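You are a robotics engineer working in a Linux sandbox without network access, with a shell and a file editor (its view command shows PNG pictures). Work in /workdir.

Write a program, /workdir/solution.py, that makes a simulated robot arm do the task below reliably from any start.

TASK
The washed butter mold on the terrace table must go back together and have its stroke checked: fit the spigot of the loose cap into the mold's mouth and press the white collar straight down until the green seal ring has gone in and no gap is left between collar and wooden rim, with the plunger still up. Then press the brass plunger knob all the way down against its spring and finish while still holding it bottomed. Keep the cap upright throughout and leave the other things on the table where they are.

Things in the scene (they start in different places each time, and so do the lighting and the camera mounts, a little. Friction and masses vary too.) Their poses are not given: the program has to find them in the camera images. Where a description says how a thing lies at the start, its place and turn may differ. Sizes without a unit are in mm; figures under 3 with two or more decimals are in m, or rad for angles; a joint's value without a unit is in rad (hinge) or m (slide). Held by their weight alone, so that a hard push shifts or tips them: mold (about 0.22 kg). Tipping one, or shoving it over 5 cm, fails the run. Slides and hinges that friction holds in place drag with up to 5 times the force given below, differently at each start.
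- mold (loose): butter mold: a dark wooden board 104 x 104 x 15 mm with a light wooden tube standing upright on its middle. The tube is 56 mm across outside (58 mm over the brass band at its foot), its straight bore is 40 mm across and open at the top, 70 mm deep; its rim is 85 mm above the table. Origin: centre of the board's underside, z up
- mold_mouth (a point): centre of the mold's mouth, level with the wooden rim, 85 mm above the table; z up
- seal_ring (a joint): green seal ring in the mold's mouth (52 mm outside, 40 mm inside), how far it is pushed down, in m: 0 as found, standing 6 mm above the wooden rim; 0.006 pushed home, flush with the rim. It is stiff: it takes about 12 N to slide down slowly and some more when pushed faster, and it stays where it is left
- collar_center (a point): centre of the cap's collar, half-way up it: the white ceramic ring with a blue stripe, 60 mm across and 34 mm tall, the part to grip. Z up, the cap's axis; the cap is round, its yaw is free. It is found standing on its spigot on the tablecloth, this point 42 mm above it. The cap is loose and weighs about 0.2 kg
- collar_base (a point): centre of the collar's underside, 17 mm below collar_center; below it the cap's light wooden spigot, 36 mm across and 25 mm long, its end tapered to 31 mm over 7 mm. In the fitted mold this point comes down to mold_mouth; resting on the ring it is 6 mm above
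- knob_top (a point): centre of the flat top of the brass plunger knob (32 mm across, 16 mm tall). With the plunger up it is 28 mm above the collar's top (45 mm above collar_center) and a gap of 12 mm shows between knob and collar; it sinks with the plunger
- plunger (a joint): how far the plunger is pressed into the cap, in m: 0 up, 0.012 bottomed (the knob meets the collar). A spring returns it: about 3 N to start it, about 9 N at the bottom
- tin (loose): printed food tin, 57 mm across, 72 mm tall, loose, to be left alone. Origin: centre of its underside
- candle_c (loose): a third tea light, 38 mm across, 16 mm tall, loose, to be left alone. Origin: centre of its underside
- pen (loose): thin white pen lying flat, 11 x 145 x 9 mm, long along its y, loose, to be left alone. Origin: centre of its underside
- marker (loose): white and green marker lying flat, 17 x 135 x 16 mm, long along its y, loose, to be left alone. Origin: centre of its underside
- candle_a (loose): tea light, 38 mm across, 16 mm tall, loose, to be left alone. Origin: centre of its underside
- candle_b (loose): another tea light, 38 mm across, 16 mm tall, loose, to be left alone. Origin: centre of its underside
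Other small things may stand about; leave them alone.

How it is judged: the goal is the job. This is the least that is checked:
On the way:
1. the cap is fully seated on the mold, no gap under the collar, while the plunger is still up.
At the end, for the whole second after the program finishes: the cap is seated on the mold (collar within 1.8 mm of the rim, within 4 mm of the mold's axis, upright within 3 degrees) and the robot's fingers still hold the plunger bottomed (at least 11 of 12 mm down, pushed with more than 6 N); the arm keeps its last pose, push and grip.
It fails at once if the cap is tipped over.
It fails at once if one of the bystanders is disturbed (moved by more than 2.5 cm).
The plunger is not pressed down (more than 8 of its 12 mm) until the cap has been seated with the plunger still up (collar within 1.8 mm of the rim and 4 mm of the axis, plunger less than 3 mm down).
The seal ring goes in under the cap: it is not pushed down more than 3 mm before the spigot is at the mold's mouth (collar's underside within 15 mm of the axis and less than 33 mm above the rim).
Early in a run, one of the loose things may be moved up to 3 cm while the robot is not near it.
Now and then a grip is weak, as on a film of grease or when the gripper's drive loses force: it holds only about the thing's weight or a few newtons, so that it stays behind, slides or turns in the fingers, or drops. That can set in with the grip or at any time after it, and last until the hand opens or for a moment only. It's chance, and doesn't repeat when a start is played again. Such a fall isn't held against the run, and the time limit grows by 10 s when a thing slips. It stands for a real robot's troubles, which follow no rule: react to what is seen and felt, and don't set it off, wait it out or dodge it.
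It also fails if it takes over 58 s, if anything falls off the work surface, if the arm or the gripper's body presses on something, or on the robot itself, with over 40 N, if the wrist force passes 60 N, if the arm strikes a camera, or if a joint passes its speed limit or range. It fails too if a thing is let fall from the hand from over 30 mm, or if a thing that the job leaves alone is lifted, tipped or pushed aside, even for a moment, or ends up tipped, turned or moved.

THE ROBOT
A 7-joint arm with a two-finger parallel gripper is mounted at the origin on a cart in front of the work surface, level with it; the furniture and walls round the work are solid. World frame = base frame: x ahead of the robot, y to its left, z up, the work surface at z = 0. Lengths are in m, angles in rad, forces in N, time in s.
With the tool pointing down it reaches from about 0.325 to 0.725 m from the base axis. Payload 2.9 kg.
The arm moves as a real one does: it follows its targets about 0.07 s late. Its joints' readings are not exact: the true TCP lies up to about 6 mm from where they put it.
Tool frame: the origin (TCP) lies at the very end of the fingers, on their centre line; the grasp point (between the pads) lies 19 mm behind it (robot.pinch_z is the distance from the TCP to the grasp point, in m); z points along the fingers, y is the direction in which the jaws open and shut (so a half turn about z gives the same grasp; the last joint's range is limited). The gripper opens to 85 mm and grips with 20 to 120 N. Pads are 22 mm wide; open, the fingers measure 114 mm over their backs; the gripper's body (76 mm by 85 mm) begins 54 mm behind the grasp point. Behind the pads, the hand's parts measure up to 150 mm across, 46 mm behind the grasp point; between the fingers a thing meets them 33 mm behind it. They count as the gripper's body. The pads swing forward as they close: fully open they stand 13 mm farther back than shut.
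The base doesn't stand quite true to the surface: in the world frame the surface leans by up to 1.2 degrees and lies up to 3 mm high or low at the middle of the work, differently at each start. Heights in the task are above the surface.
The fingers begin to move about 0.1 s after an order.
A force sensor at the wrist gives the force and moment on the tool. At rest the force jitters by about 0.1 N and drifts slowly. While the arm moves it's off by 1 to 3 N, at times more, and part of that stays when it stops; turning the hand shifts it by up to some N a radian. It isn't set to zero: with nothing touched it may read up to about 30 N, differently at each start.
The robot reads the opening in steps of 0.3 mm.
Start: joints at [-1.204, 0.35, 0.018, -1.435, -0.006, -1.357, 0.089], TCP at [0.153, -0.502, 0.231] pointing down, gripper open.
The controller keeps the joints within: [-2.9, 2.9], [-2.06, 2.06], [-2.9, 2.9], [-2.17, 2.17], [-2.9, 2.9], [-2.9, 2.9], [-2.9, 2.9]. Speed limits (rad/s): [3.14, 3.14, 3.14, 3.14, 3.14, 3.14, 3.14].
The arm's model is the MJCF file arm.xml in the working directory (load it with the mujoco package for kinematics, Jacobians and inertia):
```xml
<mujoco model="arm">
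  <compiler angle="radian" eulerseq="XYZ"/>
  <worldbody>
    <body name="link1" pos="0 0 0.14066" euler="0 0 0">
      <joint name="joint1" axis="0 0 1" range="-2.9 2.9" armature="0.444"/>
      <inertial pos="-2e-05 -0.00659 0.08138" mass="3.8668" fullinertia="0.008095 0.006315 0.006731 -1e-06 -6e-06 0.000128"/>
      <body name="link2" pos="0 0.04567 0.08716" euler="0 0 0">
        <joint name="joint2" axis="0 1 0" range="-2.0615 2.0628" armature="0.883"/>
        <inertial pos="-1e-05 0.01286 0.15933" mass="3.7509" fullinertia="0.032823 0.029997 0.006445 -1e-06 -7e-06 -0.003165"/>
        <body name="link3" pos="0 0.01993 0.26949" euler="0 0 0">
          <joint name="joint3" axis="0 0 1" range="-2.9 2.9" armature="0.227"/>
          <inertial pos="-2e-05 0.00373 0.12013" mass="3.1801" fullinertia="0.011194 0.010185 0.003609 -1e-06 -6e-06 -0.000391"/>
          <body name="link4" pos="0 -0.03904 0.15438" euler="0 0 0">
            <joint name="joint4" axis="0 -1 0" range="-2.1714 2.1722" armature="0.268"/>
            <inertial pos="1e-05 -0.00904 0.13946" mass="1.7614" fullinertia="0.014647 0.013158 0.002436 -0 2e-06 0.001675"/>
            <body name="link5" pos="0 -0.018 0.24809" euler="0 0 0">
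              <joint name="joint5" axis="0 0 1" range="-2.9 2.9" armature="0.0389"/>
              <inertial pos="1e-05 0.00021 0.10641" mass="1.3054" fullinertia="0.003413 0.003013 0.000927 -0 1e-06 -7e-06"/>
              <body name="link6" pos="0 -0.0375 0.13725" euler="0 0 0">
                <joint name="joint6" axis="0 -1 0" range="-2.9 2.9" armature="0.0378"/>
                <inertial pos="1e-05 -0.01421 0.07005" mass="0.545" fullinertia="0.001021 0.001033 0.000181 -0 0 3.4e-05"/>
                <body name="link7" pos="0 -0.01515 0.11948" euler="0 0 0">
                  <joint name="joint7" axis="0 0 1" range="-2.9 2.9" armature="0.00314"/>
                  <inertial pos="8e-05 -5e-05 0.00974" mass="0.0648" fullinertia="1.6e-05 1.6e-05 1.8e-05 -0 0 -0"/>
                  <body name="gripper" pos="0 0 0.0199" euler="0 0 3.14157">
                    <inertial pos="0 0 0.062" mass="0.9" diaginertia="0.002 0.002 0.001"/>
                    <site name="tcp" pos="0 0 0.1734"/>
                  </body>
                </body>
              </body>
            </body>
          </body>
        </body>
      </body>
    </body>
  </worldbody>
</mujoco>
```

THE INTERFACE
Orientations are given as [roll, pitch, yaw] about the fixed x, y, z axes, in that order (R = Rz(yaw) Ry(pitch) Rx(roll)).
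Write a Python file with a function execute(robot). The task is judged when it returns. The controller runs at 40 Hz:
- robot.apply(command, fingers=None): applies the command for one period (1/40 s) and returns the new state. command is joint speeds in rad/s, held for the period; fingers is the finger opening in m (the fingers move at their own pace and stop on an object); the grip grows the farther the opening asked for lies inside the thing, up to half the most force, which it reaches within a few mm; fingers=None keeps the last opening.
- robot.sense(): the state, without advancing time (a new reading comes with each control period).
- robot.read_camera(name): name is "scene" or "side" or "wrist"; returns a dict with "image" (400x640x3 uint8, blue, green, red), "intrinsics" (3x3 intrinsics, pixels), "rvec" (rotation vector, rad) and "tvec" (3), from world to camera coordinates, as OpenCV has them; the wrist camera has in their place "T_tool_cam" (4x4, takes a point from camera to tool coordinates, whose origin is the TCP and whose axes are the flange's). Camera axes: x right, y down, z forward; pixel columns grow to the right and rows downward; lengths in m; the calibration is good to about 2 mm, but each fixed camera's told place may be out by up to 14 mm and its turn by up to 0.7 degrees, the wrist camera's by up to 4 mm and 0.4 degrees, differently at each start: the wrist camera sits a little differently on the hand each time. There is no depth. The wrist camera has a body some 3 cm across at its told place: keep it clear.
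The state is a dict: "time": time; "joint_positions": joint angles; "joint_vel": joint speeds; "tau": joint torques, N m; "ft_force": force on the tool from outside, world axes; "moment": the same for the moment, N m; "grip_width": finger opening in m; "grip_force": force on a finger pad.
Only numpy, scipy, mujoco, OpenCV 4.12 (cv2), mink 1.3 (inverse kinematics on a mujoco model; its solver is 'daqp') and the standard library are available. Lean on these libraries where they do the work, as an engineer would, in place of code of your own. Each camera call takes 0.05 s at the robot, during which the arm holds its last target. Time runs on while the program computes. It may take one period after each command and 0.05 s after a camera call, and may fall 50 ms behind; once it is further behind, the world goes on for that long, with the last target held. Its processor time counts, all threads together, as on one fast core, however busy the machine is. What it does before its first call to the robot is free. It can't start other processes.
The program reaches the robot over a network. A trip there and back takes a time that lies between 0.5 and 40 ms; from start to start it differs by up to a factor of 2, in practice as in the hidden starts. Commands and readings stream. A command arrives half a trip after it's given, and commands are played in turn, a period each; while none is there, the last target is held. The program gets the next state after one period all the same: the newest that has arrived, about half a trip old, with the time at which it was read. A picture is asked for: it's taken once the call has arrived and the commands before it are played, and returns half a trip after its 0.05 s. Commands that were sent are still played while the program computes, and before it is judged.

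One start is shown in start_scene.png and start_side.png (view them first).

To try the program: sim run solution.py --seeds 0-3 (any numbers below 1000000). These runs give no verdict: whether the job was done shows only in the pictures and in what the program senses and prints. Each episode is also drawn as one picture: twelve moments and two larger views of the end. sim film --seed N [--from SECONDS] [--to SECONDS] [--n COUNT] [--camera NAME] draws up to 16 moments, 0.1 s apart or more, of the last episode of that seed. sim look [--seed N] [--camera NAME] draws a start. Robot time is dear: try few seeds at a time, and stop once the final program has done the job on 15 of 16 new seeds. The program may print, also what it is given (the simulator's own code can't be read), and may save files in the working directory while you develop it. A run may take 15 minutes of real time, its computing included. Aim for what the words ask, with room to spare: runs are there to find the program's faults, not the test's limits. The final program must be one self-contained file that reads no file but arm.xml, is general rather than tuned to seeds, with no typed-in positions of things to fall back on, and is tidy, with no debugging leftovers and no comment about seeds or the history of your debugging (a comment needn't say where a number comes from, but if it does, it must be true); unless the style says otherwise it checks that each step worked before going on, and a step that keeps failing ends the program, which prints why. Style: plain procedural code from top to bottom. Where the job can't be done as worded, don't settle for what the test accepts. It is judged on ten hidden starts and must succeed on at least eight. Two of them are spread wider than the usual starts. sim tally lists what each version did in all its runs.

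View /workdir/start_scene.png

View /workdir/start_side.png

```bash
cd /workdir; ls -la; sim --help; nproc; python -c "import mink, cv2, mujoco; print(mujoco.__version__)"
```

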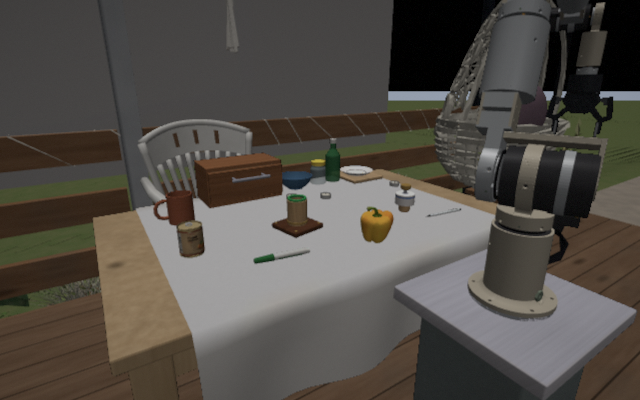

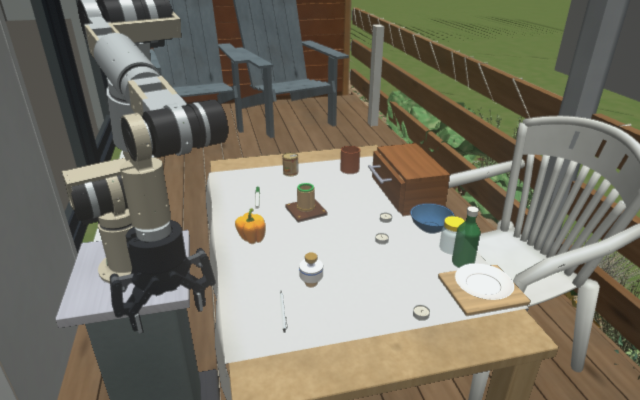

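```text
total 620
drwxr-xr-x  3 agent agent   4096 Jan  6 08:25 .
drwxr-xr-x 23 root  root    4096 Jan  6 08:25 ..
-rw-r--r--  1 agent agent   2418 Jan  1  1970 arm.xml
drwxr-xr-x  2 agent agent   4096 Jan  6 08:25 pics
-rw-r--r--  1 agent agent 311302 Jan  1  1970 start_scene.png
-rw-r--r--  1 agent agent 301097 Jan  1  1970 start_side.png
usage: sim [-h] {run,look,film,tally} ...

positional arguments:
  {run,look,film,tally}

options:
  -h, --help            show this help message and exit
4
3.10.0
```

```bash
cd /workdir; for c in run look film tally; do sim $c --help; done; ls pics; for s in 1 2 3; do sim look --seed $s; done; sim look --seed 1 --camera wrist
```

```text
usage: sim run [-h] [--seeds SEEDS] [--film] program

positional arguments:
  program

options:
  -h, --help     show this help message and exit
  --seeds SEEDS
  --film
usage: sim look [-h] [--seed SEED] [--camera CAMERA]

options:
  -h, --help       show this help message and exit
  --seed SEED
  --camera CAMERA
usage: sim film [-h] [--seed SEED] [--from START] [--to STOP] [--n N]
                [--camera CAMERA]

options:
  -h, --help       show this help message and exit
  --seed SEED
  --from START
  --to STOP
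  --n N
  --camera CAMERA
usage: sim tally [-h] [program]

positional arguments:
  program

options:
  -h, --help  show this help message and exit
picture: /workdir/pics/look_1.png
picture: /workdir/pics/look_2.png
picture: /workdir/pics/look_3.png
picture: /workdir/pics/look_4.png
```

View /workdir/pics/look_1.png

View /workdir/pics/look_2.png

View /workdir/pics/look_3.png

View /workdir/pics/look_4.png

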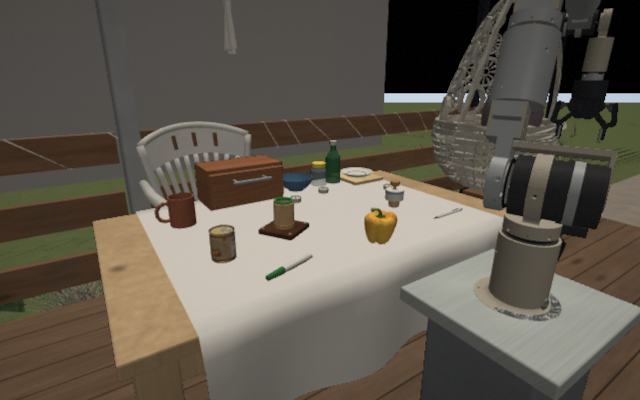

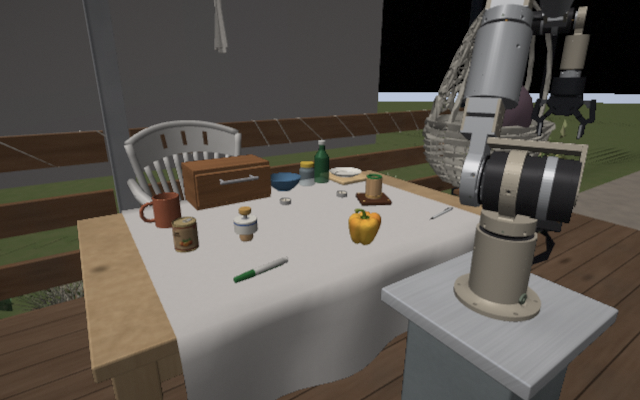

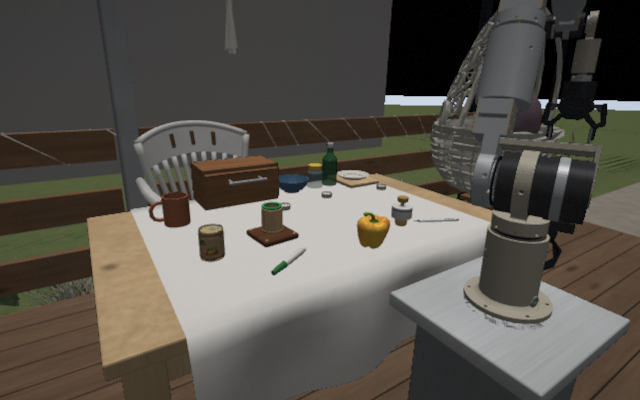

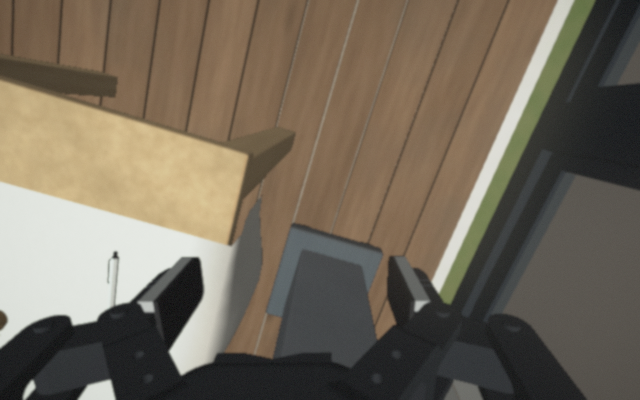

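```bash
cd /workdir; mkdir -p dev; cat > probe.py <<'E'
import numpy as np, cv2, mujoco
np.set_printoptions(precision=4,suppress=True)
def execute(robot):
    m=mujoco.MjModel.from_xml_path('arm.xml'); d=mujoco.MjData(m)
    s=robot.sense(); print(s, robot.pinch_z, [a for a in dir(robot) if a[0]!='_'])
    d.qpos[:]=s['joint_positions']; mujoco.mj_kinematics(m,d); print(d.site_xpos,d.site_xmat.reshape(3,3))
    for n in ('scene','side','wrist'):
        c=robot.read_camera(n); print(n,{k:v for k,v in c.items() if k!='image'})
        if 'rvec' in c:
            R=cv2.Rodrigues(np.array(c['rvec']))[0]; print(-R.T@np.ravel(c['tvec']))
E
sim run probe.py --seeds 0
```

```text
seed 0: ran (1.56 s)
  peaks (forces smoothed over 0.04 s; joint_speed as a share of its limit): {'wrist_N': 0.13, 'joint_speed': 0.01}
  printed:
    {'time': 0.0, 'joint_positions': array([-1.2   ,  0.3498,  0.0223, -1.4412, -0.006 , -1.3577,  0.0908]), 'joint_vel': array([-0.0013, -0.002 , -0.0013, -0.0003,  0.0018,  0.0042,  0.0003]), 'tau': array([ -0.1809, -34.7652,  -1.5386,  12.2409,  -2.2171,   0.0662,
             0.0535]), 'ft_force': array([  4.2851,   8.2714, -13.8569]), 'moment': array([ 0.2799, -0.0157,  0.076 ]), 'grip_force': 0.0, 'grip_width': 0.085525} 0.0187 ['Unreachable', 'apply', 'pinch_z', 'read_camera', 'sense']
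    [[ 0.1562 -0.4987  0.2286]] [[ 0.2977 -0.9547 -0.0011]
     [-0.9546 -0.2977  0.0071]
     [-0.0071 -0.0011 -1.    ]]
    scene {'intrinsics': array([[361.9064,   0.    , 319.8219],
           [  0.    , 361.9064, 194.934 ],
           [  0.    ,   0.    ,   1.    ]]), 'rvec': array([ 0.9678, -1.9427,  1.3763]), 'tvec': array([0.3375, 0.1817, 0.7039])}
    [-0.3108  0.6175  0.4055]
    side {'intrinsics': array([[469.9864,   0.    , 319.3371],
           [  0.    , 469.9864, 201.2956],
           [  0.    ,   0.    ,   1.    ]]), 'rvec': array([ 2.0639, -0.2718,  0.1178]), 'tvec': array([-0.4907,  0.1753,  1.2428])}
    [ 0.2563 -1.0943  0.7436]
    wrist {'intrinsics': array([[311.568 ,   0.    , 324.1621],
           [  0.    , 311.568 , 200.0952],
           [  0.    ,   0.    ,   1.    ]]), 'T_tool_cam': array([[-0.    , -0.959 , -0.2834,  0.072 ],
           [ 1.    , -0.0001,  0.0003,  0.0112],
           [-0.0003, -0.2834,  0.959 , -0.1429],
           [ 0.    ,  0.    ,  0.    ,  1.    ]])}
1 run
```

```bash
cd /workdir; for s in 10 11 12 13 14 15 16 17 18; do sim look --seed $s --camera side; done >/dev/null; python - <<'E'
import cv2,numpy as np
im=[cv2.imread(f'pics/look_{i}.png')[120:370,180:560] for i in range(5,14)]
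cv2.imwrite('dev/m.png',cv2.resize(np.vstack([np.hstack(im[i:i+3]) for i in (0,3,6)]),None,fx=1.4,fy=1.4))
K=np.array([[470,0,319.3],[0,470,201.3],[0,0,1]]);R=cv2.Rodrigues(np.array([ 2.0639, -0.2718,  0.1178]))[0];C=np.array([ 0.2563,-1.0943,0.7436])
for n,u,v,z in [('mold',306,188,.09),('cap',311,257,.087),('pep',251,225,.05),('tin',290,157,.07),('bottle',466,262,0),('box',410,212,0),('pen',283,310,0)]:
    r=R.T@np.linalg.solve(K,[u,v,1]);print(n,C+r*(z-C[2])/r[2])
E
```

View /workdir/dev/m.png

```text
mold [0.50203502 0.13889006 0.09      ]
cap [ 0.43748649 -0.20424183  0.087     ]
pep [0.32050171 0.04128217 0.05      ]
tin [0.5069873  0.42660223 0.07      ]
bottle [ 0.84356883 -0.22142074  0.        ]
box [0.80854331 0.05645924 0.        ]
pen [ 3.52544783e-01 -2.69539892e-01  1.11022302e-16]
```

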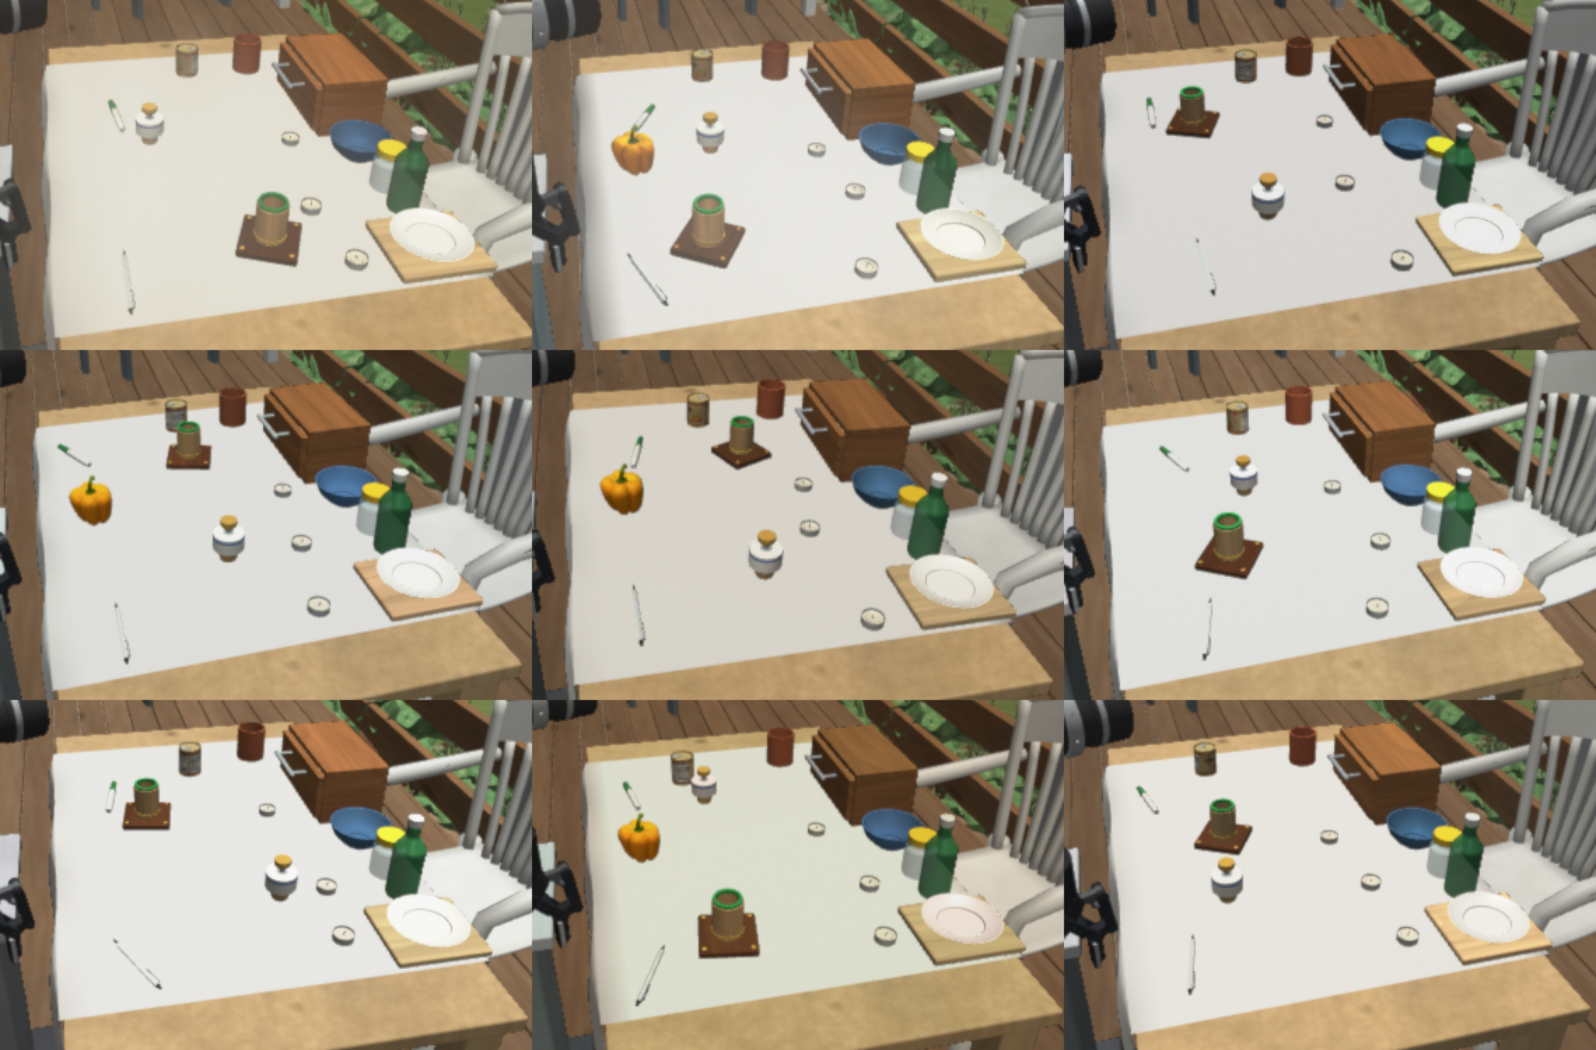

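```bash
cd /workdir; cat > dev/motion.py <<'E'
import cv2
import mink
import mujoco
import numpy as np
from types import SimpleNamespace
from scipy.spatial.transform import Rotation

DT = 1 / 40

def connect(robot):
    model = mujoco.MjModel.from_xml_path("arm.xml")
    arm = SimpleNamespace(robot=robot, target=mink.Configuration(model), actual=mink.Configuration(model))
    arm.reach = mink.FrameTask("tcp", "site", position_cost=1.0, orientation_cost=0.5)
    arm.posture = mink.PostureTask(model, cost=[0, 0, 0.02, 0, 0, 0, 0])
    arm.posture.set_target(np.zeros(model.nq))
    arm.limits = [mink.ConfigurationLimit(model, min_distance_from_limits=0.05),
                  mink.VelocityLimit(model, {model.joint(i).name: 2.2 for i in range(model.njnt)})]
    arm.state = robot.sense()
    arm.target.update(np.array(arm.state["joint_positions"]))
    return arm

def tcp_pose(configuration):
    return configuration.get_transform_frame_to_world("tcp", "site").as_matrix()

def measured_pose(arm):
    arm.actual.update(np.array(arm.state["joint_positions"]))
    return tcp_pose(arm.actual)

def hand_pose(position, yaw, pitch=0.0):
    pose = np.eye(4)
    pose[:3, :3] = Rotation.from_euler("xyz", [np.pi, pitch, yaw]).as_matrix()
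    pose[:3, 3] = position
    return pose

def step(arm, pose, fingers=None):
    arm.reach.set_target(mink.SE3.from_matrix(pose))
    speeds = mink.solve_ik(arm.target, [arm.reach, arm.posture], DT, "daqp", damping=1e-6, limits=arm.limits)
    arm.target.integrate_inplace(speeds, DT)
    arm.state = arm.robot.apply(speeds, fingers)

def hold(arm, seconds, fingers=None):
    states = []
    for _ in range(round(seconds / DT)):
        arm.state = arm.robot.apply(np.zeros(7), fingers)
        states.append(arm.state)
    return states

def move(arm, goal, speed=0.3, fingers=None):
    start = tcp_pose(arm.target)
    turn = Rotation.from_matrix(goal[:3, :3] @ start[:3, :3].T).as_rotvec()
    shift = goal[:3, 3] - start[:3, 3]
    distance = np.linalg.norm(shift)
    seconds = max(distance / speed, np.linalg.norm(turn) / 1.1, 2.2 * np.sqrt(distance), 0.2)
    for t in np.linspace(0, 1, int(seconds / DT) + 1)[1:]:
        s = t**3 * (10 - 15 * t + 6 * t**2)
        pose = np.eye(4)
        pose[:3, :3] = Rotation.from_rotvec(s * turn).as_matrix() @ start[:3, :3]
        pose[:3, 3] = start[:3, 3] + s * shift
        step(arm, pose, fingers)
    step(arm, goal, fingers)
E
cat dev/motion.py > probe.py; cat >> probe.py <<'E'
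import pickle,time
np.set_printoptions(precision=4,suppress=True)
def execute(robot):
    arm=connect(robot); out=[]
    def snap(n):
        st=hold(arm,0.6)
        print(n,arm.state['time'],[round(1e3*np.linalg.norm(s['joint_positions']-arm.target.q),1) for s in st[::2]], 1e3*(measured_pose(arm)-tcp_pose(arm.target))[:3,3], arm.state['ft_force'],arm.target.q)
        c=robot.read_camera('wrist'); out.append((n,c,measured_pose(arm)))
    move(arm,hand_pose([.46,0,.34],0,-.2),.4); snap('survey')
    for n,p in (('cap',[.4375,-.204]),('mold',[.502,.139])):
        yaw=np.arctan2(p[1],p[0])
        for h,dy in ((.16,0),(.12,0),(.12,1.57)):
            move(arm,hand_pose([*p,h],yaw+dy)); snap(n)
    pickle.dump(out,open('dev/d0.pkl','wb'))
E
sim run probe.py --seeds 0; python - <<'E'
import pickle,cv2,numpy as np
o=pickle.load(open('dev/d0.pkl','rb')); im=[c['image'] for n,c,T in o]; im+=[im[0]*0]
cv2.imwrite('dev/m.png',np.vstack([np.hstack(im[i:i+2]) for i in (0,2,4,6)]))
E
```

View /workdir/dev/m.png

```text
seed 0: ran (14.08 s)
  peaks (forces smoothed over 0.04 s; joint_speed as a share of its limit): {'wrist_N': 2.42, 'joint_speed': 0.72}
  printed:
    survey 2.2833 [np.float64(8.1), np.float64(7.6), np.float64(7.4), np.float64(7.4), np.float64(7.5), np.float64(7.6), np.float64(7.7), np.float64(7.8), np.float64(7.9), np.float64(8.0), np.float64(8.2), np.float64(8.3)] [ 1.766  -3.1243  3.0073] [ -1.0863   5.9317 -14.9819] [ 0.111   0.0238  0.     -1.5631 -0.0225 -1.3559  0.1136]
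    cap 4.1167 [np.float64(12.3), np.float64(9.6), np.float64(8.0), np.float64(7.4), np.float64(7.9), np.float64(8.1), np.float64(8.1), np.float64(8.0), np.float64(7.7), np.float64(7.6), np.float64(7.7), np.float64(7.6)] [ 1.8173 -3.1124  2.4987] [  0.4463   7.5225 -13.9312] [-0.3449  0.3106 -0.     -1.6845  0.     -1.1465  0.0915]
    cap 5.2583 [np.float64(14.6), np.float64(12.4), np.float64(11.7), np.float64(11.1), np.float64(10.6), np.float64(10.1), np.float64(9.8), np.float64(9.5), np.float64(9.4), np.float64(9.4), np.float64(9.3), np.float64(9.3)] [ 1.4276 -4.8888  2.6028] [  0.2194   7.2247 -13.8484] [-0.3449  0.3541 -0.     -1.7402  0.     -1.0474  0.0915]
    cap 7.3917 [np.float64(9.9), np.float64(10.3), np.float64(10.3), np.float64(10.3), np.float64(10.3), np.float64(9.9), np.float64(9.7), np.float64(9.6), np.float64(9.4), np.float64(9.3), np.float64(9.3), np.float64(9.2)] [ 1.2673 -4.8611  2.5011] [ -0.8463   0.313  -13.8204] [-0.3449  0.3541  0.     -1.7402 -0.     -1.0474 -1.4785]
    mold 9.4083 [np.float64(13.5), np.float64(12.3), np.float64(11.5), np.float64(10.7), np.float64(10.0), np.float64(9.5), np.float64(9.2), np.float64(9.0), np.float64(8.9), np.float64(8.8), np.float64(8.8), np.float64(8.8)] [ 3.8266 -3.365   2.5849] [ -1.7671   4.3928 -13.8202] [ 0.3549  0.3937  0.     -1.567  -0.     -1.1809  0.0848]
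    mold 10.5417 [np.float64(15.1), np.float64(12.6), np.float64(11.9), np.float64(11.3), np.float64(10.8), np.float64(10.4), np.float64(10.1), np.float64(9.8), np.float64(9.6), np.float64(9.5), np.float64(9.4), np.float64(9.3)] [ 4.1167 -3.1851  2.3416] [ -1.531    4.4256 -13.8342] [ 0.3549  0.4337 -0.     -1.6221  0.     -1.0857  0.0848]
    mold 12.6833 [np.float64(11.8), np.float64(12.0), np.float64(12.0), np.float64(11.6), np.float64(10.9), np.float64(10.4), np.float64(10.1), np.float64(9.8), np.float64(9.6), np.float64(9.5), np.float64(9.4), np.float64(9.3)] [ 4.0253 -3.2115  2.2439] [  2.2361  -1.6143 -13.7983] [ 0.3549  0.4337  0.     -1.6221 -0.     -1.0857 -1.4852]
seed 0 drawn, picture: /workdir/pics/film_2_0.png
1 run
```

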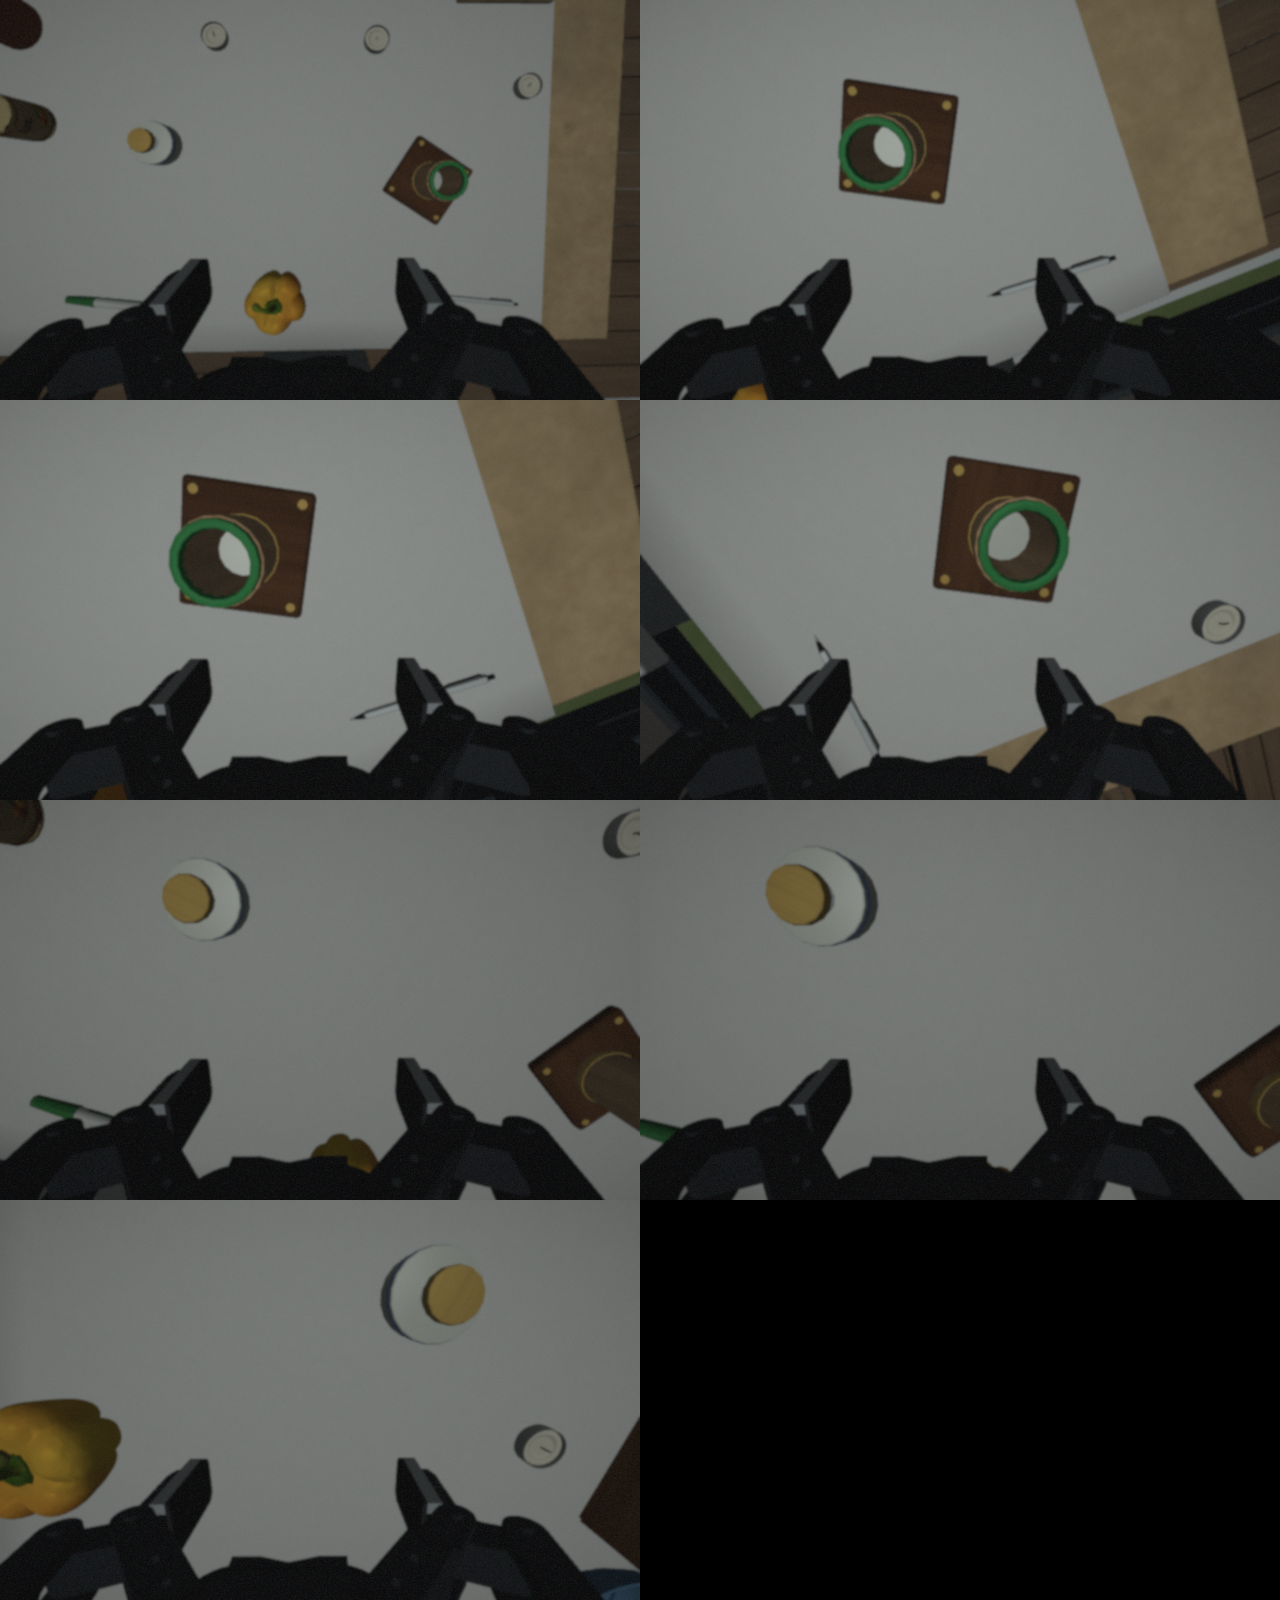

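```bash
cd /workdir; python - <<'E'
import pickle,cv2,numpy as np
o=pickle.load(open('dev/d0.pkl','rb')); im=[c['image'] for n,c,T in o]
cr=[im[2][100:220,155:285],im[5][35:155,115:245],im[6][35:155,370:500],im[3][85:205,315:445]]
cr=[cv2.resize(cv2.convertScaleAbs(c,alpha=1.7),None,fx=5,fy=5,interpolation=cv2.INTER_CUBIC) for c in cr]
cv2.imwrite('dev/m.png',np.vstack([np.hstack(cr[:2]),np.hstack(cr[2:])]))
print(im[5][95,120:245:2]); print(im[2][160,162:190])
print(cv2.cvtColor(im[0],cv2.COLOR_BGR2HSV)[[140,300,180,20,100],[140,290,466,600,300]])
E
```

View /workdir/dev/m.png

```text
[[113 115 112]
 [113 116 113]
 [108 112 113]
 [ 68  94 106]
 [ 50  89 106]
 [ 50  90 107]
 [ 51  92 108]
 [ 49  90 107]
 [ 53  92 109]
 [ 53  93 110]
 [ 54  94 110]
 [ 51  92 110]
 [ 52  93 111]
 [ 54  94 111]
 [ 52  93 110]
 [ 53  94 111]
 [ 49  90 108]
 [ 50  93 108]
 [ 54  94 110]
 [ 51  91 110]
 [ 51  93 109]
 [ 56  96 113]
 [ 53  94 111]
 [ 53  94 111]
 [ 52  95 111]
 [ 56  97 113]
 [ 55  97 114]
 [ 55  97 114]
 [ 56  97 113]
 [ 53  96 113]
 [ 53  95 111]
 [ 45  84 100]
 [ 33  58  68]
 [ 20  37  41]
 [ 25  37  41]
 [ 46  50  54]
 [ 90  91  86]
 [114 117 114]
 [127 134 128]
 [129 136 130]
 [128 135 129]
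 [132 138 133]
 [131 137 131]
 [131 138 134]
 [132 138 133]
 [130 137 132]
 [133 140 134]
 [134 141 135]
 [135 141 136]
 [134 140 135]
 [134 141 137]
 [126 132 128]
 [ 85  90  87]
 [ 50  49  46]
 [ 52  37  30]
 [ 41  39  38]
 [ 43  45  43]
 [ 43  44  43]
 [ 64  67  66]
 [110 112 110]
 [116 117 115]
 [118 120 117]
 [118 120 118]]
[[132 137 132]
 [133 136 132]
 [131 137 133]
 [134 137 133]
 [132 136 133]
 [130 134 128]
 [113 123 110]
 [ 81 104  75]
 [ 59  94  49]
 [ 52  91  40]
 [ 53  93  40]
 [ 53  92  40]
 [ 57  97  44]
 [ 59  97  44]
 [ 53  90  41]
 [ 43  74  29]
 [ 35  59  26]
 [ 25  42  19]
 [ 24  36  23]
 [ 18  36  19]
 [ 18  34  14]
 [ 27  37  28]
 [ 27  37  36]
 [ 28  38  43]
 [ 34  39  47]
 [ 30  37  45]
 [ 31  39  44]
 [ 30  39  46]]
[[ 21 135 113]
 [ 18 190 118]
 [ 67 132  85]
 [ 20  87  88]
 [ 53   8 123]]
```

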